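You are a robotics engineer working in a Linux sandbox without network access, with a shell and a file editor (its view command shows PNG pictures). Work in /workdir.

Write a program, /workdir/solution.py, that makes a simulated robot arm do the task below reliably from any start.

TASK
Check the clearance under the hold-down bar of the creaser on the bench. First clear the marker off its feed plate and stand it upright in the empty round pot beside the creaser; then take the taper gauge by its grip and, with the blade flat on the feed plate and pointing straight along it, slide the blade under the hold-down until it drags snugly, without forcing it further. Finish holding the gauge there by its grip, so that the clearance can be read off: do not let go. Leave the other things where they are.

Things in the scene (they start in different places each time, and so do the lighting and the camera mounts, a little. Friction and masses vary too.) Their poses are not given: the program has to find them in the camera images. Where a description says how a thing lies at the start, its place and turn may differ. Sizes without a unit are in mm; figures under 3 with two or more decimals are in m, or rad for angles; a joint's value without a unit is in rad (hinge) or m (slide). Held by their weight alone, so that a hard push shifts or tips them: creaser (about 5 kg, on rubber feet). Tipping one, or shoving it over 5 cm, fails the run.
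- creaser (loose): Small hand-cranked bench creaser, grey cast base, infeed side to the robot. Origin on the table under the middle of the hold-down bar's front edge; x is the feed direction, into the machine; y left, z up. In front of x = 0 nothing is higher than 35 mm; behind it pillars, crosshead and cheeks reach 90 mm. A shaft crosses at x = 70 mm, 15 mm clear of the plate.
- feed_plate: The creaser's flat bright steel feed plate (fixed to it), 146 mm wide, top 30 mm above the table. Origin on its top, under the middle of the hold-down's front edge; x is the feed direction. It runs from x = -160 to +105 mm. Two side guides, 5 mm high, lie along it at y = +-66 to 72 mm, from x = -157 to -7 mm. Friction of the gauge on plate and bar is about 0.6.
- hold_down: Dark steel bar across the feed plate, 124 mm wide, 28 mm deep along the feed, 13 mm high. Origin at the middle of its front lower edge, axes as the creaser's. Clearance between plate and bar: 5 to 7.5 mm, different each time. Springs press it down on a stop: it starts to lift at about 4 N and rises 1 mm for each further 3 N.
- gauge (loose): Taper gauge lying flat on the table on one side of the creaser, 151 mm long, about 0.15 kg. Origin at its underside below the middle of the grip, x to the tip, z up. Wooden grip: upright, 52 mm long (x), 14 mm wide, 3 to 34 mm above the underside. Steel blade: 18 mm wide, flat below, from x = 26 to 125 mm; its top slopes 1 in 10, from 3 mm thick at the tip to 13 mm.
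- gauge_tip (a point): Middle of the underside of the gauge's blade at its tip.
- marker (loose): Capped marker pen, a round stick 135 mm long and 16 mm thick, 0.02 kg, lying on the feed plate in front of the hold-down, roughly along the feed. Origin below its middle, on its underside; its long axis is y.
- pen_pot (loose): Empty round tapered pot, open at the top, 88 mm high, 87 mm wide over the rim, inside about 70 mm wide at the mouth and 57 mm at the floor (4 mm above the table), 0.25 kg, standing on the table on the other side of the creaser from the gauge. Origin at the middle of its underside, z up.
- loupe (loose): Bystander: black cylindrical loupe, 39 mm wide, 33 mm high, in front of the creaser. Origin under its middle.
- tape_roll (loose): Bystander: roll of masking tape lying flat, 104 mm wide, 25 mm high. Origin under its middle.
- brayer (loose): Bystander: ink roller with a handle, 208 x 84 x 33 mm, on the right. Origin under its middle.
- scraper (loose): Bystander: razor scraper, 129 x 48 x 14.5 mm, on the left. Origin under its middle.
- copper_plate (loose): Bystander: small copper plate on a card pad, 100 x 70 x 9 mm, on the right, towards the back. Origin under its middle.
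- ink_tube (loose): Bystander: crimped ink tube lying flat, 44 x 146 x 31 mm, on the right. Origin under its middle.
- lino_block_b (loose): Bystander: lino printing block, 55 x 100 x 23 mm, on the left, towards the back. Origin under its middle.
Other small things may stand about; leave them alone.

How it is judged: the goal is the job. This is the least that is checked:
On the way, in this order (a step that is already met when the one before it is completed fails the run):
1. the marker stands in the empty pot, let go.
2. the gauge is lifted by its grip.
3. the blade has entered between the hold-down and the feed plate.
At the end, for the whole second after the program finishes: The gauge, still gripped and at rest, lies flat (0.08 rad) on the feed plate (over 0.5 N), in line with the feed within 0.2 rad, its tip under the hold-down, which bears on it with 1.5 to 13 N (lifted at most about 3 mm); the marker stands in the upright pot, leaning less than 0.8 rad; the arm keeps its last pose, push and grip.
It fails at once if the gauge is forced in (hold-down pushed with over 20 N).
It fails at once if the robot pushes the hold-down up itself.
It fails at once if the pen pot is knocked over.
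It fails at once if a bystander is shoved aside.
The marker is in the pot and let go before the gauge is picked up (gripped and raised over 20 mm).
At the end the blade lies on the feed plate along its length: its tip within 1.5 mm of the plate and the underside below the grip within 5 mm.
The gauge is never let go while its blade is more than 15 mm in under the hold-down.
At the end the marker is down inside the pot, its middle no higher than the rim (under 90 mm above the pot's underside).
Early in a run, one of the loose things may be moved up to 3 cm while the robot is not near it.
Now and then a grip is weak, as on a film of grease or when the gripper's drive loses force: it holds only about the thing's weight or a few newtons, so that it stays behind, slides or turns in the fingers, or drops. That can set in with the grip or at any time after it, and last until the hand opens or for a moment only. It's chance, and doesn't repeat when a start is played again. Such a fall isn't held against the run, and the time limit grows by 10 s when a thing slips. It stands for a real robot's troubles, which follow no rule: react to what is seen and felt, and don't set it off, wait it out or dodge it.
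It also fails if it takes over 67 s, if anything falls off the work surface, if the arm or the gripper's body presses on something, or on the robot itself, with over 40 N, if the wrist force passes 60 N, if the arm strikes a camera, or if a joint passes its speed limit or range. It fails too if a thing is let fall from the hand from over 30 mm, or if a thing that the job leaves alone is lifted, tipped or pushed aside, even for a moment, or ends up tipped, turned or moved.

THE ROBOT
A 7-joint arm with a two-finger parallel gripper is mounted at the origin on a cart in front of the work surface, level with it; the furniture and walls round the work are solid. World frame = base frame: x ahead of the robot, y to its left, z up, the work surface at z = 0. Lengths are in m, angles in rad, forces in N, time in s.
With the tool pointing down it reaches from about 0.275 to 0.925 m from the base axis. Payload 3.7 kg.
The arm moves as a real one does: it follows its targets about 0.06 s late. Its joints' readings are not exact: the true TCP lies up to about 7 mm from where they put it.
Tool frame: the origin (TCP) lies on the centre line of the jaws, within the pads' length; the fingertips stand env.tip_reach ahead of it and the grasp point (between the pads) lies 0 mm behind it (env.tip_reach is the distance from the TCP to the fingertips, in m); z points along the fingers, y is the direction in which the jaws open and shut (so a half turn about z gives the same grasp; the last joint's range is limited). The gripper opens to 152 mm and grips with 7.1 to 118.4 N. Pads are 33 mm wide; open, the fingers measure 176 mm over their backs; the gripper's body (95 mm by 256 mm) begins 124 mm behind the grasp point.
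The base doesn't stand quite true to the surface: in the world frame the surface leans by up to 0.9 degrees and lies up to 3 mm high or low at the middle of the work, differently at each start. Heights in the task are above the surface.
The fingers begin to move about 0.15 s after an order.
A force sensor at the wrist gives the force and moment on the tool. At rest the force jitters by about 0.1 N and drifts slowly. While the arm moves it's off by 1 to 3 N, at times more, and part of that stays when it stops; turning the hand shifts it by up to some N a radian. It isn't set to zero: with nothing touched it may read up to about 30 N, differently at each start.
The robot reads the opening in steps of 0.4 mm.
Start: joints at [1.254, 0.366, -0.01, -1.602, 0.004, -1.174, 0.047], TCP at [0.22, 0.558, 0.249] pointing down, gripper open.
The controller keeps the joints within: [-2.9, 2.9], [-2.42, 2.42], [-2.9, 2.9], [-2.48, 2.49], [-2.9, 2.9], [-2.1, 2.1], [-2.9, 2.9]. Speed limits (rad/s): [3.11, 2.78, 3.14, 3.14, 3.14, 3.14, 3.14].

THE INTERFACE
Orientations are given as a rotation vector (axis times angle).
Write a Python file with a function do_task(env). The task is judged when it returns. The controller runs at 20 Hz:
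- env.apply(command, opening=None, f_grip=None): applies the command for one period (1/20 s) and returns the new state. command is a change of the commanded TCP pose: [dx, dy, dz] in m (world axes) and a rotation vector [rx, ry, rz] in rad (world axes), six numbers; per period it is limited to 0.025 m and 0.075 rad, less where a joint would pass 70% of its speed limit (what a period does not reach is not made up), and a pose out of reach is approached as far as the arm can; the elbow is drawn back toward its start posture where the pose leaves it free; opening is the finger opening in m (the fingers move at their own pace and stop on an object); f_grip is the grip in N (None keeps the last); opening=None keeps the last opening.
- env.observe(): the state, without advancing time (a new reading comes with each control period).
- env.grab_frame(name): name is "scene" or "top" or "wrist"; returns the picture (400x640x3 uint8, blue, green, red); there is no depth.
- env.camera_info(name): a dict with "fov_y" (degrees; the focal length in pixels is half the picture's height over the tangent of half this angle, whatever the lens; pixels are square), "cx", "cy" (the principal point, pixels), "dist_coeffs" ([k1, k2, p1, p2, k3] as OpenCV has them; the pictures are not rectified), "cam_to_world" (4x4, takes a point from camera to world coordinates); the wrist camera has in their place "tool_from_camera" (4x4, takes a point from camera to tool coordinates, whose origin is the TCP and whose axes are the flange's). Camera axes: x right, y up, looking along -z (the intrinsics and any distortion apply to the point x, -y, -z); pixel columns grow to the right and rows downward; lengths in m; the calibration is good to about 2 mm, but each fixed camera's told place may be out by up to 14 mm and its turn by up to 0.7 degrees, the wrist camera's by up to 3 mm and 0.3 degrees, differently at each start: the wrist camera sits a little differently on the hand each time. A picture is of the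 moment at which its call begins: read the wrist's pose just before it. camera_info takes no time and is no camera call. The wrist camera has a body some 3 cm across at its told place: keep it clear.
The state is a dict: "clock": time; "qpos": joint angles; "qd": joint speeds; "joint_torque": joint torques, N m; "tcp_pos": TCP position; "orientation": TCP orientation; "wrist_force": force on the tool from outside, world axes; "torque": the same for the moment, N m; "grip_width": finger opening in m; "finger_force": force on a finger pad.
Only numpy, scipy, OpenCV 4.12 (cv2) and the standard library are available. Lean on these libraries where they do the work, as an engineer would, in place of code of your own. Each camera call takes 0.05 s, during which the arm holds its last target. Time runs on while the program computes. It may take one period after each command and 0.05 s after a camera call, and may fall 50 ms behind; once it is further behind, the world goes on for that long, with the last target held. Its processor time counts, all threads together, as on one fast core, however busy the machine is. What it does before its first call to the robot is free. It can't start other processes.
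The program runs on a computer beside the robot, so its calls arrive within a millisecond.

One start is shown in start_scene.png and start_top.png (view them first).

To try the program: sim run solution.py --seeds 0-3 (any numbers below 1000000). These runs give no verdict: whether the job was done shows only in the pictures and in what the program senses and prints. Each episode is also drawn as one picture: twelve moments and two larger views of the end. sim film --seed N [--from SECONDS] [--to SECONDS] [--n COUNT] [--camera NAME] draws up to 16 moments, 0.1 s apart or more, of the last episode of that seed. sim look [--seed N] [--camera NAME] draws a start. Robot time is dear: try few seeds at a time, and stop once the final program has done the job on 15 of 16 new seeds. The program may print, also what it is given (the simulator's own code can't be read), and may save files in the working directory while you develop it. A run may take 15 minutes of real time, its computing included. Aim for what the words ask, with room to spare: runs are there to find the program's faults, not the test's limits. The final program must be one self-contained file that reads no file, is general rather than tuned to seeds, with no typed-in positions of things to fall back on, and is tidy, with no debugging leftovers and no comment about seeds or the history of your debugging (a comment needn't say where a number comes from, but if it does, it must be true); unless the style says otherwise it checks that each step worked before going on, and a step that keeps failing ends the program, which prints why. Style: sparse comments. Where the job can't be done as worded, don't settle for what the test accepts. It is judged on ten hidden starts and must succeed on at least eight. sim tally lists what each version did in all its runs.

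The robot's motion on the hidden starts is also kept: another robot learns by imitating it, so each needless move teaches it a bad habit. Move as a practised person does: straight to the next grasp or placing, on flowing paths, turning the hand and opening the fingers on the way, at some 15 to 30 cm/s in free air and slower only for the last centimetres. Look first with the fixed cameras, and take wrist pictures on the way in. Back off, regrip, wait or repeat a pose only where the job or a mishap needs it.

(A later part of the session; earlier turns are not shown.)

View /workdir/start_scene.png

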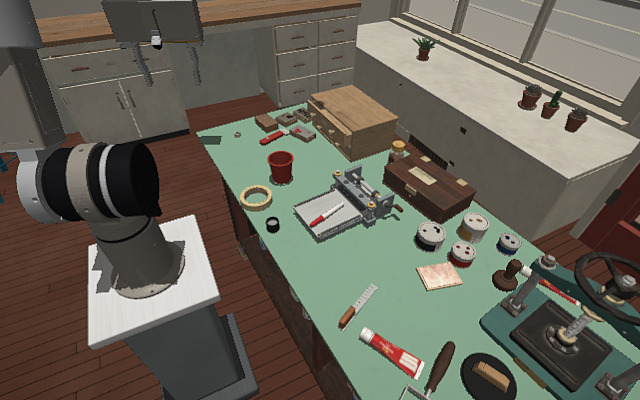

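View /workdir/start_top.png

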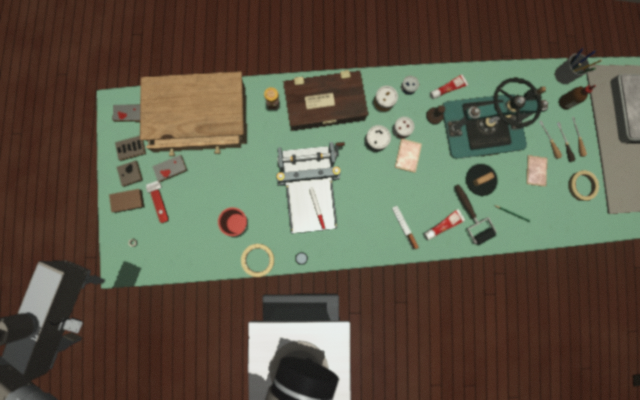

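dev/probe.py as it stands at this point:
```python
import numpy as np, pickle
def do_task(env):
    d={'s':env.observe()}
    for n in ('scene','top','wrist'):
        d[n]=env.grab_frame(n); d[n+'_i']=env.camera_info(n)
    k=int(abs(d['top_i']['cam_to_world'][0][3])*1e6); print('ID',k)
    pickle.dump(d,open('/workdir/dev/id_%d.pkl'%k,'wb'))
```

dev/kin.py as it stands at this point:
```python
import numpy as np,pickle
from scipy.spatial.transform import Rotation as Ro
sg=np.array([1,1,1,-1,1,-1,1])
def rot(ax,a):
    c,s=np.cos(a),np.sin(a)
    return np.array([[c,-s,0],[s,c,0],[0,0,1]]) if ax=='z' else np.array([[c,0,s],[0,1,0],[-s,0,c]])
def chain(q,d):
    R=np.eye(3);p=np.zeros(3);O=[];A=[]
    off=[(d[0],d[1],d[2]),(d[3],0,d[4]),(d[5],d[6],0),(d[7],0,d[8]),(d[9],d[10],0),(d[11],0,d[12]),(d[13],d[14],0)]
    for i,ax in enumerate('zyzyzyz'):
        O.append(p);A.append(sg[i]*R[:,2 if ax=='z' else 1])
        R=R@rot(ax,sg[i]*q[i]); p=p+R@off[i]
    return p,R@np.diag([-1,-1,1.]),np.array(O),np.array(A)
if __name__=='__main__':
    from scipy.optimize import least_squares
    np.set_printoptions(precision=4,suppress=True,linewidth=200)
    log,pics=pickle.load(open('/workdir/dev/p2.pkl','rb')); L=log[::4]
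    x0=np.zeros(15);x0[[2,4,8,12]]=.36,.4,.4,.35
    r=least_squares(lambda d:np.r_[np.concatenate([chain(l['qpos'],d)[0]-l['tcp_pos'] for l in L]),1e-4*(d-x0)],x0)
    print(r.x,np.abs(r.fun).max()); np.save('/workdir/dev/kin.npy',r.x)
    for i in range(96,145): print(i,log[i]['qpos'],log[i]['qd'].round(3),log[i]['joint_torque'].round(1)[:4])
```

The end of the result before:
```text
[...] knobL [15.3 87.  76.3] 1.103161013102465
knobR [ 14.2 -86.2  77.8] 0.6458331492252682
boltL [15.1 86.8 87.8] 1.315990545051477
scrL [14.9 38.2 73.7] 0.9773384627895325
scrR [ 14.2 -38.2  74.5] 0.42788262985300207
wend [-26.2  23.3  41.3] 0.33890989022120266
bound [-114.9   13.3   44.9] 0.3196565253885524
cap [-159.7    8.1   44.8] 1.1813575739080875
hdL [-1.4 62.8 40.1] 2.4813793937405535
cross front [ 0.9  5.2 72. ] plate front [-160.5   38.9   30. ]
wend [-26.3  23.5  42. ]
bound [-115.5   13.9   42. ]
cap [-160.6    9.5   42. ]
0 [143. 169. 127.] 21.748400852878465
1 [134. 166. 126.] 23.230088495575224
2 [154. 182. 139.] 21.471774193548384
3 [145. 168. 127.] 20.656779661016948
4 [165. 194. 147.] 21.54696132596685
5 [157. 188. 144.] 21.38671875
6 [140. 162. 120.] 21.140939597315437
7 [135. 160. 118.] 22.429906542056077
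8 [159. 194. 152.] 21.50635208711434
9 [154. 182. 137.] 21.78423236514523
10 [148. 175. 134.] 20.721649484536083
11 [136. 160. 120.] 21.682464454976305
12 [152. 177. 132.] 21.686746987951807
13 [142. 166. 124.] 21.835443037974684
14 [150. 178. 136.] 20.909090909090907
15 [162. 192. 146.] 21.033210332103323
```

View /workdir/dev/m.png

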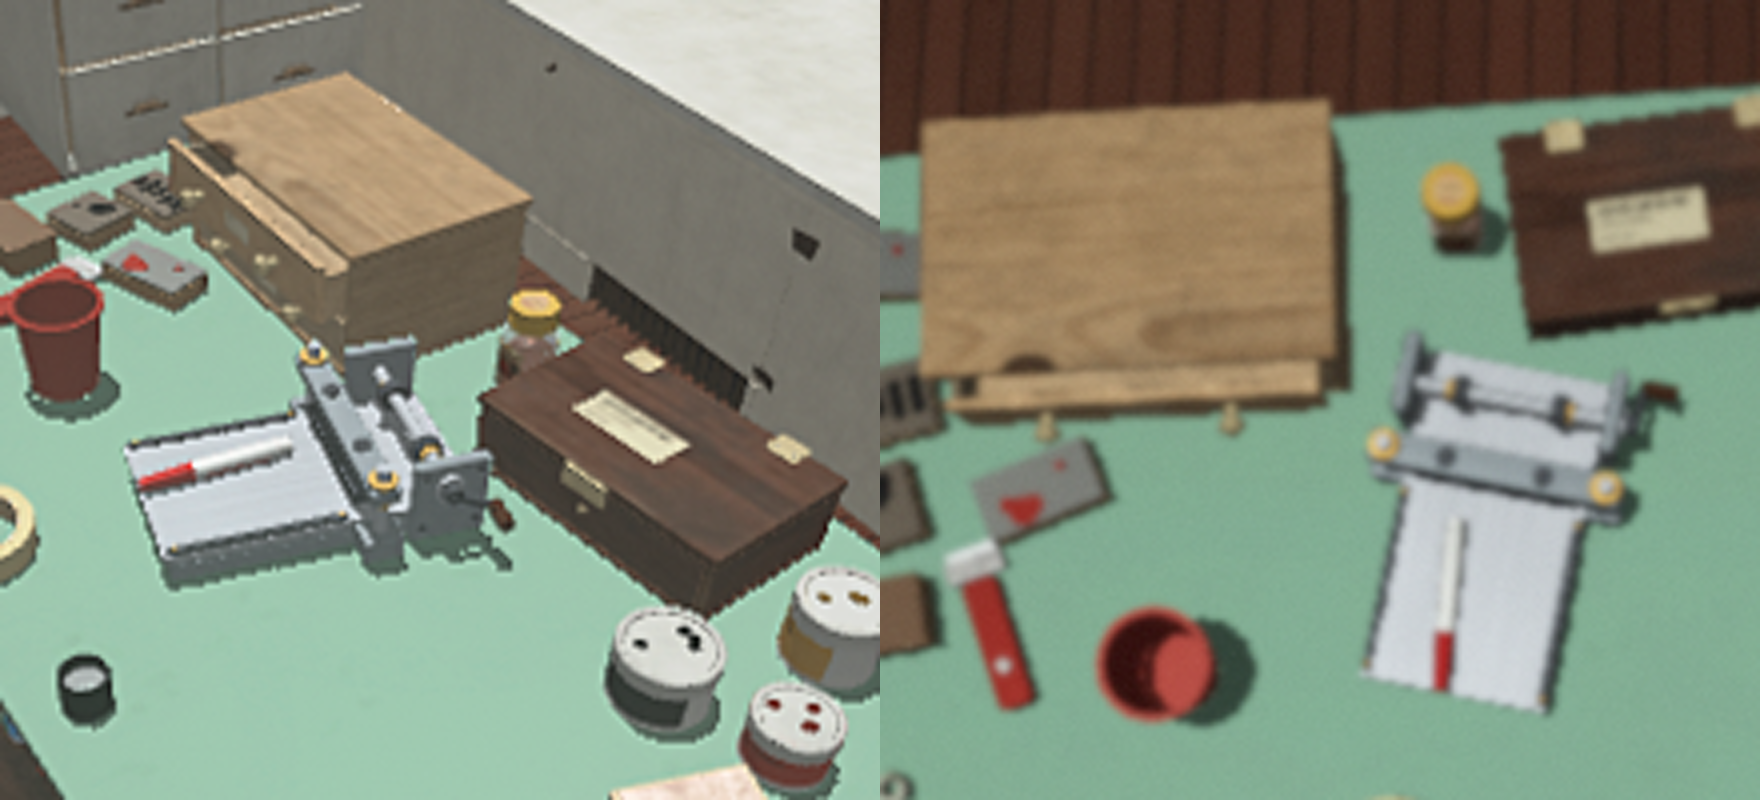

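```bash
cd /workdir; cat > dev/tri2.py <<'E'
exec(open('dev/tri.py').read().split('D=[]')[0])
def projc(i,P):
    T=i['cam_to_world'];c=(P-T[:3,3])@T[:3,:3]; x=c[...,0]/-c[...,2]; y=c[...,1]/c[...,2]
    f=200/np.tan(np.radians(i['fov_y'])/2); k=1+i['dist_coeffs'][0]*(x*x+y*y)
    return np.stack([f*x*k+i['cx'],f*y*k+i['cy']],-1)
for n,a,b in [('chest',(352,262),(1332,358)),('chestback',(530,200),(1328,102)),('box',(482,398),(1528,322)),('knob',(315,355),(1383,444)),('pot',(57,303),(1156,664)),('jar',(535,300),(1450,190)),('platecorner',(165,558),(1548,712))]:
    r=least_squares(lambda P:np.r_[projc(d['scene_i'],P)-[260+a[0]/4-.4,60+a[1]/4-.4],projc(d['top_i'],P)-[140+(b[0]-880)/4-.4,40+b[1]/4-.4]],[.6,0,0]);print(n,r.x*1e3,r.fun)
E
python3 dev/tri2.py
cat > dev/iksim.py <<'E'
import numpy as np,sys
sys.path.insert(0,'/workdir/dev')
from kin import chain
from scipy.spatial.transform import Rotation as Ro
np.set_printoptions(precision=2,suppress=True,linewidth=200)
d=np.load('/workdir/dev/kin.npy');q0=np.array([1.254,0.366,-0.01,-1.602,0.004,-1.174,0.047]);lim=np.array([2.9,2.42,2.9,2.48,2.9,2.1,2.9])
def ori(yaw,tilt=0): return Ro.from_euler('z',yaw)*Ro.from_euler('y',-tilt)*Ro.from_euler('x',np.pi)
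def go(q,p1,R1,T):
    p0,R0,_,_=chain(q,d);R0=Ro.from_matrix(R0);dv=(R1*R0.inv()).as_rotvec();n=int(T*20);mx=0;mq=0
    for i in range(1,n+1):
        u=i/n;u=u*u*(3-2*u);pt=p0+(np.array(p1)-p0)*u;Rt=Ro.from_rotvec(dv*u)*R0;qq=q
        for it in range(3):
            p,R,O,A=chain(q,d);J=np.vstack([np.cross(A,p-O).T,A.T]);e=np.r_[pt-p,(Rt*Ro.from_matrix(R).inv()).as_rotvec()]
            Ji=np.linalg.pinv(J);q=q+Ji@e+(np.eye(7)-Ji@J)@(q0-q)*(.02 if it==0 else 0)
        mx=np.maximum(mx,abs(q-qq)*20);mq=np.maximum(mq,abs(q)/lim)
    return q,mq,mx
for g in ([.45,0,.05],[.6,.05,.05]):
  q,a,b=go(q0,g,ori(0,-.56),3.5);print('pick',q,a.max(),b.max())
  q,a,b=go(q,np.add(g,[-.01,0,.08]),ori(0,-.5),.6)
  for pot in ([.40,-.22],[.48,-.35],[.58,-.3],[.43,.24],[.5,.38],[.6,.45]):
    r=np.hypot(*pot);az=np.arctan2(pot[1],pot[0]);ph=np.arccos(np.clip((r*r+.338**2-.42**2)/(2*r*.338),-1,1))
    for sgn in (-1,1):
        y=az+sgn*np.sign(pot[1])*ph
        q1,a,b=go(q,pot+[.22],ori(y,1.01),2.4);q2,a2,b2=go(q1,pot+[.11],ori(y,1.01),1)
        q3,a3,b3=go(q2,[.48,-.33*np.sign(pot[1]),.1],ori(0,0),3.5)
        print(pot,sgn,round(y,2),q2,'lim',np.maximum(a,a2).max().round(2),np.maximum(a,a2).argmax(),'v',b.max().round(2),b.argmax(),'|',q3,b3.max().round(2))
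E
python3 dev/iksim.py
```

```text
chest [723.2 164.4 150.1] [ 0.5 -0.1 -0.2  0.4]
chestback [916.7 170.9 153. ] [ 0.9 -0.2 -0.4  0.7]
box [768.8  24.4  78.3] [ 0.5 -0.1 -0.2  0.4]
knob [670.8 134.1  90.2] [ 0.7 -0.1 -0.3  0.6]
pot [501.5 300.9 105.5] [ 1.3 -0.2 -0.3  1. ]
jar [862.3  82.8 112.7] [ 0.7 -0.1 -0.3  0.6]
platecorner [467.6  10.8  42.8] [ 1.2 -0.2 -0.4  1.1]
pick [ 0.24  0.82 -0.31 -1.6   0.21 -1.33 -0.15] 0.7355474665842306 0.4843099929951178
[0.4, -0.22] -1 0.57 [-1.    0.72 -0.38 -2.13  1.22 -1.35 -2.89] lim 1.0 6 v 2.43 6 | [ 1.05  0.67 -0.61 -1.68  0.46 -0.93  0.27] 3.55
[0.4, -0.22] 1 -1.58 [ 1.04  1.38 -1.15 -2.12  0.4  -0.47  1.48] lim 0.86 3 v 1.31 6 | [ 0.95  0.6  -0.43 -1.72  0.31 -0.89  0.39] 0.48
[0.48, -0.35] -1 0.13 [-0.91  0.74 -0.47 -2.11  1.62 -1.28 -2.73] lim 0.94 6 v 2.51 6 | [ 1.1   0.72 -0.71 -1.66  0.55 -0.97  0.19] 3.35
[0.48, -0.35] 1 -1.39 [ 0.7   1.3  -1.1  -2.11  0.54 -0.05  1.05] lim 0.85 3 v 1.0 6 | [ 0.97  0.61 -0.46 -1.71  0.33 -0.9   0.37] 0.46
[0.58, -0.3] -1 0.12 [-0.65  0.74 -0.48 -2.11  1.83 -1.19 -2.65] lim 0.91 6 v 2.45 6 | [ 1.11  0.73 -0.73 -1.66  0.57 -0.98  0.18] 2.77
[0.58, -0.3] 1 -1.08 [ 0.7   1.17 -0.98 -2.11  0.58  0.19  0.79] lim 0.85 3 v 1.0 5 | [ 0.97  0.61 -0.47 -1.71  0.34 -0.9   0.36] 0.53
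[0.43, 0.24] -1 -0.49 [ 2.    1.32 -1.1  -2.14  0.25 -0.34  1.56] lim 0.89 3 v 2.08 6 | [-0.47  0.51 -0.1  -1.79  0.07 -0.85 -0.61] 3.0
[0.43, 0.24] 1 1.51 [-0.15  0.64 -0.12 -2.16  1.24 -1.17 -2.79] lim 0.96 6 v 1.84 6 | [-0.16  0.67 -0.6  -1.68  0.45 -0.93 -0.93] 0.84
[0.5, 0.38] -1 -0.02 [ 1.9   1.25 -1.05 -2.12  0.44  0.1   1.05] lim 0.87 3 v 1.85 0 | [-0.55  0.48  0.   -1.82 -0.   -0.84 -0.55] 3.8
[0.5, 0.38] 1 1.32 [ 0.2   0.65 -0.18 -2.15  1.68 -1.04 -2.72] lim 0.94 6 v 1.91 6 | [-0.13  0.69 -0.65 -1.67  0.5  -0.95 -0.97] 0.79
[0.6, 0.45] -1 0.48 [ 1.09  0.72 -0.32 -2.21  0.28  0.72  0.17] lim 0.89 3 v 1.28 5 | [-1.14  0.44  0.79 -1.99 -0.41 -0.87 -0.13] 8.76
[0.6, 0.45] 1 0.81 [ 0.88  0.79 -0.65 -2.13  2.42 -0.96 -2.48] lim 0.88 3 v 6.9 6 | [-0.09  0.74 -0.75 -1.65  0.59 -0.99 -1.04] 0.84
pick [ 0.19  0.99 -0.19 -1.15  0.18 -1.58 -0.01] 0.7516588712241025 0.4855255049117635
[0.4, -0.22] -1 0.57 [-1.01  0.72 -0.36 -2.13  1.21 -1.34 -2.89] lim 1.0 6 v 2.56 6 | [ 1.04  0.67 -0.6  -1.68  0.45 -0.93  0.27] 3.57
[0.4, -0.22] 1 -1.58 [ 1.04  1.37 -1.14 -2.13  0.37 -0.46  1.51] lim 0.86 3 v 1.25 6 | [ 0.94  0.6  -0.43 -1.72  0.3  -0.89  0.39] 0.48
[0.48, -0.35] -1 0.13 [-0.92  0.74 -0.45 -2.11  1.62 -1.27 -2.73] lim 0.94 6 v 2.75 6 | [ 1.1   0.72 -0.71 -1.66  0.55 -0.97  0.19] 3.39
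[0.48, -0.35] 1 -1.39 [ 0.7   1.3  -1.1  -2.11  0.52 -0.04  1.08] lim 0.85 3 v 0.97 6 | [ 0.96  0.61 -0.46 -1.71  0.33 -0.9   0.37] 0.46
[0.58, -0.3] -1 0.12 [-0.67  0.73 -0.46 -2.11  1.82 -1.18 -2.66] lim 0.92 6 v 2.74 6 | [ 1.11  0.73 -0.73 -1.66  0.56 -0.97  0.18] 2.82
[0.58, -0.3] 1 -1.08 [ 0.7   1.18 -0.99 -2.11  0.56  0.19  0.82] lim 0.85 3 v 1.08 5 | [ 0.97  0.61 -0.46 -1.71  0.34 -0.9   0.36] 0.53
[0.43, 0.24] -1 -0.49 [ 2.    1.35 -1.12 -2.13  0.33 -0.35  1.49] lim 0.86 3 v 1.9 0 | [-0.46  0.51 -0.12 -1.79  0.08 -0.85 -0.62] 2.88
[0.43, 0.24] 1 1.51 [-0.18  0.64 -0.08 -2.17  1.23 -1.14 -2.79] lim 0.96 6 v 1.91 6 | [-0.16  0.67 -0.59 -1.68  0.44 -0.93 -0.93] 0.84
[0.5, 0.38] -1 -0.02 [ 1.9   1.25 -1.05 -2.12  0.5   0.09  0.99] lim 0.85 3 v 1.86 0 | [-0.54  0.49 -0.01 -1.81  0.01 -0.84 -0.56] 3.69
[0.5, 0.38] 1 1.32 [ 0.17  0.64 -0.13 -2.16  1.67 -1.02 -2.72] lim 0.94 6 v 1.99 6 | [-0.14  0.69 -0.65 -1.67  0.49 -0.95 -0.97] 0.79
[0.6, 0.45] -1 0.48 [ 1.08  0.72 -0.31 -2.21  0.29  0.72  0.15] lim 0.89 3 v 1.34 5 | [-1.13  0.44  0.78 -1.99 -0.4  -0.87 -0.13] 8.17
[0.6, 0.45] 1 0.81 [ 0.86  0.78 -0.62 -2.13  2.43 -0.95 -2.5 ] lim 0.89 3 v 16.61 6 | [-0.09  0.74 -0.75 -1.65  0.59 -0.98 -1.04] 0.85
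```

```bash
cd /workdir; cat > dev/fitns.py <<'E'
import numpy as np,sys,pickle
sys.path.insert(0,'/workdir/dev')
from kin import chain
from scipy.spatial.transform import Rotation as Ro
from scipy.optimize import least_squares
np.set_printoptions(precision=4,suppress=True,linewidth=200)
d=np.load('dev/kin.npy');q0=np.array([1.254,0.366,-0.01,-1.602,0.004,-1.174,0.047])
log,_=pickle.load(open('dev/p2.pkl','rb'));Q=np.array([l['qpos'] for l in log])
A=[];b=[];pn=None
for i in range(2,len(Q)-6,5):
    if 195<i<235 or 140<i<153: continue
    q=(Q[i]+Q[i+5])/2;p,R,O,Ax=chain(q,d);J=np.vstack([np.cross(Ax,p-O).T,Ax.T]);n=np.linalg.svd(J)[2][-1];n*=np.sign(n[2])
    A.append(n*(q0-q));b.append(n@(Q[i+5]-Q[i])/5)
A=np.array(A);b=np.array(b)
for cols in ([0,1,2,3,4,5,6],[2],[2,4],[1,2,3,4,5,6]):
    w=np.linalg.lstsq(A[:,cols],b,rcond=None)[0];print(cols,w,np.std(A[:,cols]@w-b),b.std())
for a,x in zip(A,b):print(a.round(2),round(x,4))
E
python3 dev/fitns.py
```

```text
[0, 1, 2, 3, 4, 5, 6] [-0.0002  0.0318  0.0262  0.014   0.03    0.0592 -0.0012] 0.0009881730385146855 0.0037474966103331455
[2] [0.0269] 0.0028599869708140933 0.0037474966103331455
[2, 4] [0.0269 0.0012] 0.002856791037007353 0.0037474966103331455
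[1, 2, 3, 4, 5, 6] [ 0.0341  0.026   0.0115  0.03    0.0597 -0.001 ] 0.0009886407544734488 0.0037474966103331455
[-0.   -0.    0.01 -0.    0.   -0.   -0.  ] -0.0002
[-0.   -0.01  0.04 -0.01  0.   -0.   -0.01] 0.0001
[-0.01 -0.01  0.08 -0.03 -0.   -0.   -0.02] 0.0009
[-0.02 -0.02  0.13 -0.04 -0.01 -0.   -0.04] 0.0019
[-0.05 -0.03  0.18 -0.05 -0.01  0.   -0.05] 0.0024
[-0.08 -0.04  0.23 -0.06 -0.02  0.   -0.06] 0.0038
[-0.13 -0.04  0.27 -0.07 -0.02  0.   -0.07] 0.0051
[-0.19 -0.04  0.29 -0.07 -0.02  0.   -0.08] 0.0057
[-0.23 -0.04  0.3  -0.07 -0.02 -0.   -0.1 ] 0.0039
[-0.25 -0.03  0.29 -0.07 -0.02 -0.   -0.1 ] 0.0031
[-0.26 -0.03  0.28 -0.08 -0.01 -0.01 -0.11] 0.0034
[-0.24 -0.03  0.26 -0.08 -0.03 -0.01 -0.14] 0.0057
[-0.12 -0.01  0.17 -0.08 -0.06 -0.04 -0.24] 0.0022
[-0.02 -0.    0.04  0.06  0.05  0.11  0.29] 0.0076
[-0.07  0.01  0.14  0.04 -0.    0.14  0.26] 0.0167
[-0.08  0.01  0.15  0.04 -0.04  0.14  0.22] 0.0114
[-0.08  0.01  0.14  0.04 -0.07  0.13  0.21] 0.01
[-0.09  0.01  0.13  0.04 -0.1   0.11  0.2 ] 0.0076
[-0.09  0.02  0.12  0.04 -0.13  0.1   0.21] 0.0057
[-0.09  0.02  0.12  0.04 -0.15  0.09  0.2 ] 0.0041
[-0.09  0.02  0.11  0.04 -0.16  0.09  0.2 ] 0.0038
[-0.09  0.02  0.11  0.04 -0.17  0.08  0.19] 0.0037
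[-0.1   0.02  0.11  0.03 -0.17  0.08  0.18] 0.0033
[-0.1   0.02  0.12  0.03 -0.17  0.08  0.17] 0.003
[-0.11  0.02  0.12  0.03 -0.18  0.07  0.17] 0.0026
[-0.12  0.02  0.12  0.03 -0.18  0.07  0.16] 0.0025
[-0.13  0.03  0.12  0.03 -0.18  0.06  0.16] 0.0023
[-0.13  0.03  0.12  0.02 -0.18  0.06  0.16] 0.0021
[-0.02  0.    0.03  0.05 -0.24  0.09  0.12] 0.0011
[-0.    0.    0.04 -0.06  0.24 -0.1  -0.12] 0.0015
[-0.01  0.01  0.12 -0.06  0.22 -0.09 -0.12] 0.0037
[-0.04  0.01  0.26 -0.05  0.16 -0.07 -0.11] 0.0079
[-0.09  0.02  0.37 -0.04  0.11 -0.04 -0.08] 0.0125
[-0.16  0.04  0.36 -0.01  0.07 -0.01 -0.04] 0.0118
[-0.2   0.06  0.28  0.02  0.06  0.01 -0.02] 0.0112
[-0.21  0.08  0.18  0.06  0.05  0.03 -0.01] 0.0096
[-0.32  0.04 -0.18  0.08 -0.03 -0.   -0.06] -0.0014
[-0.37  0.04 -0.13  0.04 -0.02  0.   -0.05] -0.0019
[-0.43  0.03 -0.07  0.01 -0.01  0.   -0.04] -0.0012
[-0.49  0.01 -0.01 -0.01 -0.01  0.   -0.03] -0.0007
[-0.56 -0.    0.04 -0.03 -0.   -0.   -0.01] -0.0002
[-0.62 -0.01  0.07 -0.05  0.   -0.    0.  ] 0.0003
[-0.65 -0.02  0.09 -0.05  0.01 -0.    0.01] 0.0011
[-0.67 -0.02  0.1  -0.05  0.01 -0.    0.01] 0.0013
[-0.7  -0.02  0.11 -0.05  0.01 -0.01  0.02] 0.0014
[-0.72 -0.01  0.13 -0.05  0.02 -0.01  0.04] 0.0025
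[-0.74 -0.01  0.14 -0.05  0.04 -0.01  0.06] 0.003
[-0.75  0.    0.15 -0.04  0.05 -0.02  0.08] 0.0039
[-0.76  0.01  0.14 -0.04  0.06 -0.02  0.1 ] 0.0034
[-0.76  0.02  0.14 -0.03  0.06 -0.02  0.1 ] 0.0047
[-0.77  0.02  0.13 -0.03  0.06 -0.02  0.1 ] 0.0043
[-0.76  0.02  0.11 -0.03  0.06 -0.03  0.1 ] 0.0046
[-0.74  0.02  0.1  -0.04  0.07 -0.03  0.11] 0.0039
[-0.72  0.03  0.08 -0.04  0.07 -0.04  0.11] 0.0021
[-0.72  0.03  0.08 -0.04  0.07 -0.04  0.11] 0.0035
[-0.74  0.02  0.08 -0.05  0.06 -0.03  0.09] 0.0026
[-0.76  0.01  0.08 -0.05  0.04 -0.03  0.06] 0.0015
[-0.78  0.    0.08 -0.06  0.03 -0.02  0.04] 0.0009
[-0.77  0.    0.08 -0.06  0.03 -0.02  0.03] 0.0011
[-0.74 -0.    0.07 -0.06  0.02 -0.02  0.  ] 0.0004
[-0.69 -0.    0.06 -0.07  0.02 -0.02 -0.03] -0.0004
[-0.62 -0.    0.04 -0.07  0.01 -0.02 -0.08] -0.0008
[-0.56 -0.    0.03 -0.07  0.01 -0.02 -0.11] -0.0018
[-0.53  0.    0.02 -0.07  0.01 -0.02 -0.13] -0.0014
```

```bash
cd /workdir; cat > dev/iksim.py <<'E'
import numpy as np,sys
sys.path.insert(0,'/workdir/dev')
from kin import chain
from scipy.spatial.transform import Rotation as Ro
np.set_printoptions(precision=2,suppress=True,linewidth=200)
d=np.load('/workdir/dev/kin.npy');q0=np.array([1.254,0.366,-0.01,-1.602,0.004,-1.174,0.047]);lim=np.array([2.9,2.42,2.9,2.48,2.9,2.1,2.9])
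W=np.array([0,1,1,1,1,1,0])*.03
def ori(yaw,tilt=0): return (Ro.from_euler('z',yaw)*Ro.from_euler('y',-tilt)*Ro.from_euler('x',np.pi))
def follow(q,poses):
    mx=0;mq=0
    for pt,Rt in poses:
        qq=q
        for it in range(2):
            p,R,O,A=chain(q,d);J=np.vstack([np.cross(A,p-O).T,A.T]);e=np.r_[pt-p,(Rt*Ro.from_matrix(R).inv()).as_rotvec()]
            Ji=np.linalg.pinv(J);q=q+Ji@e+(np.eye(7)-Ji@J)@(W*(q0-q))*(it==0)
        mx=np.maximum(mx,abs(q-qq)*20);mq=np.maximum(mq,abs(q)/lim)
    return q,mq,mx
def seg(a,b,T,ey=1):
    a=np.array(a);b=np.array(b);u=np.arange(1,int(T*20)+1)/int(T*20);u=u*u*(3-2*u);o=[]
    for t in u:
        x=a+(b-a)*t;x[3]=a[3]+(b[3]-a[3])*t**ey;o.append((x[:3],ori(x[3],x[4])))
    return o
if __name__=='__main__':
 S=[.22,.558,.249,1.196,0]
 for sgn,WR,ey in [(1,.39,1),(-1,.39,1),(1,.39,2),(-1,.39,2)]:
  print('----',sgn,WR,ey)
  for g in ([.45,-.05,.05,.25,-.45],[.6,.05,.05,-.3,-.45]):
   q,a,b=follow(q0,seg(S,g,3.5));g2=np.add(g,[-.01,0,.08,0,.05])
   q,a,b=follow(q,seg(g,g2,.6))
   for pot in ([.40,-.22],[.48,-.35],[.58,-.3],[.43,.24],[.5,.38],[.6,.45]):
    r=np.hypot(*pot);az=np.arctan2(pot[1],pot[0]);ph=np.arccos(np.clip((r*r+.331**2-WR**2)/(2*r*.331),-1,1))
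    y=az+sgn*np.sign(pot[1])*ph;h=pot+[.22,y,.98];l=pot+[.11,y,.98]
    q2,a,b=follow(q,seg(g2,h,2.4,ey)+seg(h,l,1.5))
    h=np.add(l,[0,0,.08,0,0])
    q3,a3,b3=follow(q2,seg(l,h,.6)+seg(h,[.48,-.33*np.sign(pot[1]),.1,0,0],3.5,1/ey))
    print(pot,round(y,2),q2,'lim',a.max().round(2),a.argmax(),'v',b.max().round(2),b.argmax(),'|',q3,a3.max().round(2),b3.max().round(2))
E
python3 dev/iksim.py
```

```text
---- 1 0.39 1
[0.4, -0.22] -1.49 [ 0.76  0.8  -0.61 -2.37 -1.12 -0.6   2.85] lim 0.98 6 v 4.02 6 | [ 0.52  0.45  0.19 -1.86 -0.11 -0.84  0.76] 0.98 1.26
[0.48, -0.35] -1.29 [ 0.67  1.21 -1.04 -2.21  0.27  0.14  1.21] lim 0.91 3 v 2.24 6 | [ 0.76  0.52 -0.15 -1.78  0.1  -0.85  0.56] 0.92 0.74
[0.58, -0.3] -0.96 [ 0.61  1.04 -0.88 -2.2   0.44  0.38  0.75] lim 0.89 3 v 1.53 6 | [ 0.82  0.54 -0.23 -1.76  0.15 -0.86  0.52] 0.89 0.54
[0.43, 0.24] 1.42 [-0.26  0.58  0.03 -2.25  1.28 -1.02 -2.78] lim 0.96 6 v 2.43 6 | [-0.3   0.58 -0.36 -1.73  0.25 -0.88 -0.77] 0.96 1.02
[0.5, 0.38] 1.21 [ 0.12  0.58 -0.03 -2.25  1.81 -0.89 -2.77] lim 0.96 6 v 2.61 6 | [-0.26  0.6  -0.43 -1.72  0.31 -0.89 -0.82] 0.95 0.96
[0.6, 0.45] 0.64 [ 0.72  0.6  -0.01 -2.28  0.09  0.73 -0.02] lim 0.92 3 v 1.16 5 | [-0.96  0.43  0.54 -1.94 -0.29 -0.85 -0.26] 1.03 6.26
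[0.4, -0.22] -1.49 [ 0.95  1.   -0.86 -2.33 -0.75 -0.38  2.53] lim 0.94 3 v 2.2 6 | [ 0.58  0.47  0.1  -1.84 -0.06 -0.84  0.71] 0.96 1.21
[0.48, -0.35] -1.29 [ 0.67  1.23 -1.05 -2.23  0.11  0.16  1.38] lim 0.9 3 v 1.55 6 | [ 0.75  0.51 -0.13 -1.79  0.08 -0.85  0.58] 0.93 0.77
[0.58, -0.3] -0.96 [ 0.63  1.09 -0.92 -2.21  0.3   0.39  0.92] lim 0.89 3 v 1.41 2 | [ 0.8   0.53 -0.2  -1.77  0.13 -0.86  0.54] 0.9 0.56
[0.43, 0.24] 1.42 [-0.29  0.57  0.06 -2.26  1.27 -1.01 -2.77] lim 0.96 6 v 3.69 6 | [-0.31  0.57 -0.35 -1.74  0.25 -0.88 -0.77] 0.95 1.02
[0.5, 0.38] 1.21 [ 0.07  0.58  0.04 -2.26  1.81 -0.85 -2.79] lim 0.96 6 v 4.36 6 | [-0.27  0.59 -0.41 -1.72  0.3  -0.89 -0.81] 0.96 0.97
[0.6, 0.45] 0.64 [ 0.85  0.65 -0.17 -2.27 -0.    0.74  0.13] lim 0.91 3 v 1.33 5 | [-2.78 -0.69  2.16 -1.94  0.73 -0.92 -0.99] 1.04 17.42
---- -1 0.39 1
[0.4, -0.22] 0.49 [-1.25  0.59 -0.06 -2.24  1.19 -1.1  -2.81] lim 0.97 6 v 2.42 6 | [-1.6  -0.65  2.23 -1.94  0.66 -0.89  0.28] 1.04 4.49
[0.48, -0.35] 0.03 [-1.19  0.59 -0.07 -2.24  1.65 -0.96 -2.76] lim 0.95 6 v 2.09 6 | [ 0.54  0.46  0.16 -1.85 -0.09 -0.84  0.74] 1.01 7.55
[0.58, -0.3] 0.0 [-0.88  0.6  -0.13 -2.24  1.94 -0.9  -2.76] lim 0.95 6 v 2.15 6 | [ 0.92  0.59 -0.39 -1.73  0.28 -0.88  0.41] 0.95 4.65
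[0.43, 0.24] -0.4 [ 1.31  0.6  -0.13 -2.45 -1.47 -0.91  3.03] lim 1.04 6 v 3.97 6 | [-0.12  0.75 -0.91 -1.77 -2.43  0.98  1.83] 1.06 1.86
[0.5, 0.38] 0.09 [ 1.87  1.21 -1.03 -2.24  0.08  0.3   1.31] lim 0.93 3 v 3.76 6 | [-0.54  0.49 -0.01 -1.82  0.01 -0.84 -0.56] 0.98 4.5
[0.6, 0.45] 0.64 [ 0.72  0.6  -0.01 -2.28  0.09  0.73 -0.02] lim 0.92 3 v 1.16 5 | [-0.96  0.43  0.54 -1.94 -0.29 -0.85 -0.26] 1.03 6.26
[0.4, -0.22] 0.49 [-1.25  0.59 -0.06 -2.24  1.19 -1.1  -2.81] lim 0.97 6 v 3.88 6 | [-1.6  -0.65  2.23 -1.94  0.66 -0.89  0.28] 1.04 4.49
[0.48, -0.35] 0.03 [-1.21  0.59 -0.04 -2.24  1.65 -0.94 -2.76] lim 0.95 6 v 3.82 6 | [ 0.51  0.45  0.2  -1.86 -0.12 -0.84  0.76] 1.01 7.65
[0.58, -0.3] 0.0 [-0.92  0.59 -0.07 -2.25  1.95 -0.87 -2.78] lim 0.96 6 v 4.17 6 | [ 0.92  0.58 -0.38 -1.73  0.27 -0.88  0.42] 0.96 4.78
[0.43, 0.24] -0.4 [ 1.57  0.7  -0.46 -2.4  -1.41 -0.7   2.99] lim 1.03 6 v 2.52 6 | [-0.12  0.74 -0.89 -1.77 -2.45  0.97  1.84] 1.05 2.53
[0.5, 0.38] 0.09 [ 1.87  1.21 -1.03 -2.23  0.08  0.3   1.3 ] lim 0.9 3 v 2.07 6 | [-0.54  0.49 -0.01 -1.82  0.01 -0.84 -0.56] 0.98 4.48
[0.6, 0.45] 0.64 [ 0.85  0.65 -0.17 -2.27 -0.    0.74  0.13] lim 0.91 3 v 1.33 5 | [-2.78 -0.69  2.16 -1.94  0.73 -0.92 -0.99] 1.04 17.42
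---- 1 0.39 2
[0.4, -0.22] -1.49 [ 0.33  0.6  -0.08 -2.46 -1.31 -0.95  3.02] lim 1.06 3 v 7.1 6 | [ 0.46  0.45  0.26 -1.88 -0.15 -0.84  0.8 ] 1.09 1.48
[0.48, -0.35] -1.29 [ 0.66  1.19 -1.03 -2.19  0.49  0.12  0.99] lim 0.92 3 v 3.09 6 | [ 0.8   0.53 -0.21 -1.77  0.14 -0.86  0.53] 0.98 0.94
[0.58, -0.3] -0.96 [ 0.56  0.96 -0.81 -2.19  0.63  0.39  0.5 ] lim 0.89 3 v 2.0 0 | [ 0.84  0.55 -0.26 -1.76  0.18 -0.86  0.5 ] 0.94 0.68
[0.43, 0.24] 1.42 [-0.23  0.58 -0.01 -2.25  1.29 -1.05 -2.78] lim 0.96 6 v 3.5 6 | [-0.32  0.57 -0.33 -1.74  0.23 -0.87 -0.75] 0.99 1.23
[0.5, 0.38] 1.21 [ 0.13  0.59 -0.04 -2.25  1.81 -0.89 -2.77] lim 0.95 6 v 4.31 6 | [-0.27  0.59 -0.41 -1.72  0.29 -0.89 -0.8 ] 0.96 1.87
[0.6, 0.45] 0.64 [ 0.8   0.63 -0.11 -2.27  0.03  0.74  0.07] lim 0.92 3 v 1.2 5 | [-0.45  0.51 -0.14 -1.79  0.09 -0.85 -0.63] 0.93 1.42
[0.4, -0.22] -1.49 [ 0.93  0.98 -0.84 -2.33 -0.81 -0.4   2.58] lim 0.95 3 v 3.17 6 | [ 0.58  0.47  0.1  -1.84 -0.06 -0.84  0.71] 1.04 2.59
[0.48, -0.35] -1.29 [ 0.67  1.22 -1.04 -2.22  0.21  0.14  1.28] lim 0.9 3 v 1.9 2 | [ 0.77  0.52 -0.16 -1.78  0.11 -0.85  0.56] 0.98 0.92
[0.58, -0.3] -0.96 [ 0.62  1.07 -0.9  -2.21  0.36  0.38  0.85] lim 0.89 3 v 1.6 2 | [ 0.8   0.53 -0.2  -1.77  0.13 -0.86  0.53] 0.94 0.64
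[0.43, 0.24] 1.42 [-0.24  0.58 -0.   -2.25  1.29 -1.04 -2.78] lim 0.96 6 v 7.45 6 | [-0.33  0.56 -0.32 -1.74  0.22 -0.87 -0.75] 0.99 1.24
[0.5, 0.38] 1.21 [-0.36  0.57  0.76 -2.56 -0.77  0.6  -0.21] lim 1.04 3 v 7.97 2 | [-0.42  0.56 -0.43 -1.79 -2.85  0.86  2.16] 1.08 3.05
[0.6, 0.45] 0.64 [ 0.93  0.68 -0.28 -2.26 -0.06  0.76  0.23] lim 0.91 3 v 1.59 5 | [-0.49  0.5  -0.09 -1.8   0.06 -0.85 -0.6 ] 0.93 1.7
---- -1 0.39 2
[0.4, -0.22] 0.49 [-1.25  0.59 -0.06 -2.24  1.19 -1.1  -2.81] lim 0.97 6 v 2.54 6 | [-1.56 -0.71  2.13 -1.94  0.76 -0.94  0.18] 1.05 4.51
[0.48, -0.35] 0.03 [-1.19  0.59 -0.07 -2.24  1.65 -0.96 -2.76] lim 0.95 6 v 1.96 6 | [ 0.54  0.46  0.16 -1.86 -0.1  -0.84  0.74] 1.01 7.85
[0.58, -0.3] 0.0 [-0.88  0.6  -0.13 -2.24  1.94 -0.9  -2.76] lim 0.95 6 v 1.92 6 | [ 0.92  0.59 -0.39 -1.73  0.28 -0.88  0.41] 0.95 4.66
[0.43, 0.24] -0.4 [ 1.22  0.58 -0.01 -2.47 -1.48 -0.98  3.04] lim 1.05 6 v 4.79 6 | [ 2.39 -0.54 -2.67 -1.73 -3.44  0.94  2.98] 1.62 58.19
[0.5, 0.38] 0.09 [ 1.87  1.21 -1.03 -2.23  0.1   0.3   1.29] lim 0.93 3 v 3.99 6 | [-0.53  0.49 -0.02 -1.81  0.02 -0.84 -0.56] 0.98 4.16
[0.6, 0.45] 0.64 [ 0.8   0.63 -0.11 -2.27  0.03  0.74  0.07] lim 0.92 3 v 1.2 5 | [-0.45  0.51 -0.14 -1.79  0.09 -0.85 -0.63] 0.93 1.42
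[0.4, -0.22] 0.49 [-1.23  0.6  -0.08 -2.24  1.2  -1.11 -2.82] lim 0.97 6 v 5.06 6 | [-1.57 -0.71  2.13 -1.94  0.76 -0.93  0.18] 1.05 4.55
[0.48, -0.35] 0.03 [-1.21  0.59 -0.04 -2.24  1.65 -0.94 -2.76] lim 0.95 6 v 4.39 6 | [ 0.5   0.45  0.2  -1.86 -0.12 -0.84  0.77] 1.01 7.98
[0.58, -0.3] 0.0 [-0.93  0.59 -0.06 -2.25  1.95 -0.86 -2.78] lim 0.96 6 v 5.09 6 | [ 0.91  0.58 -0.38 -1.73  0.27 -0.88  0.42] 0.96 4.82
[0.43, 0.24] -0.4 [ 1.57  0.7  -0.45 -2.4  -1.41 -0.71  2.99] lim 1.03 6 v 2.59 6 | [ 2.61 -0.49 -2.98 -1.8  -3.24  0.86  2.82] 1.52 85.44
[0.5, 0.38] 0.09 [ 1.87  1.22 -1.04 -2.24  0.05  0.31  1.34] lim 0.91 3 v 1.86 6 | [-0.54  0.49 -0.02 -1.81  0.01 -0.84 -0.56] 0.98 4.27
[0.6, 0.45] 0.64 [ 0.93  0.68 -0.28 -2.26 -0.06  0.76  0.23] lim 0.91 3 v 1.59 5 | [-0.49  0.5  -0.09 -1.8   0.06 -0.85 -0.6 ] 0.93 1.7
```

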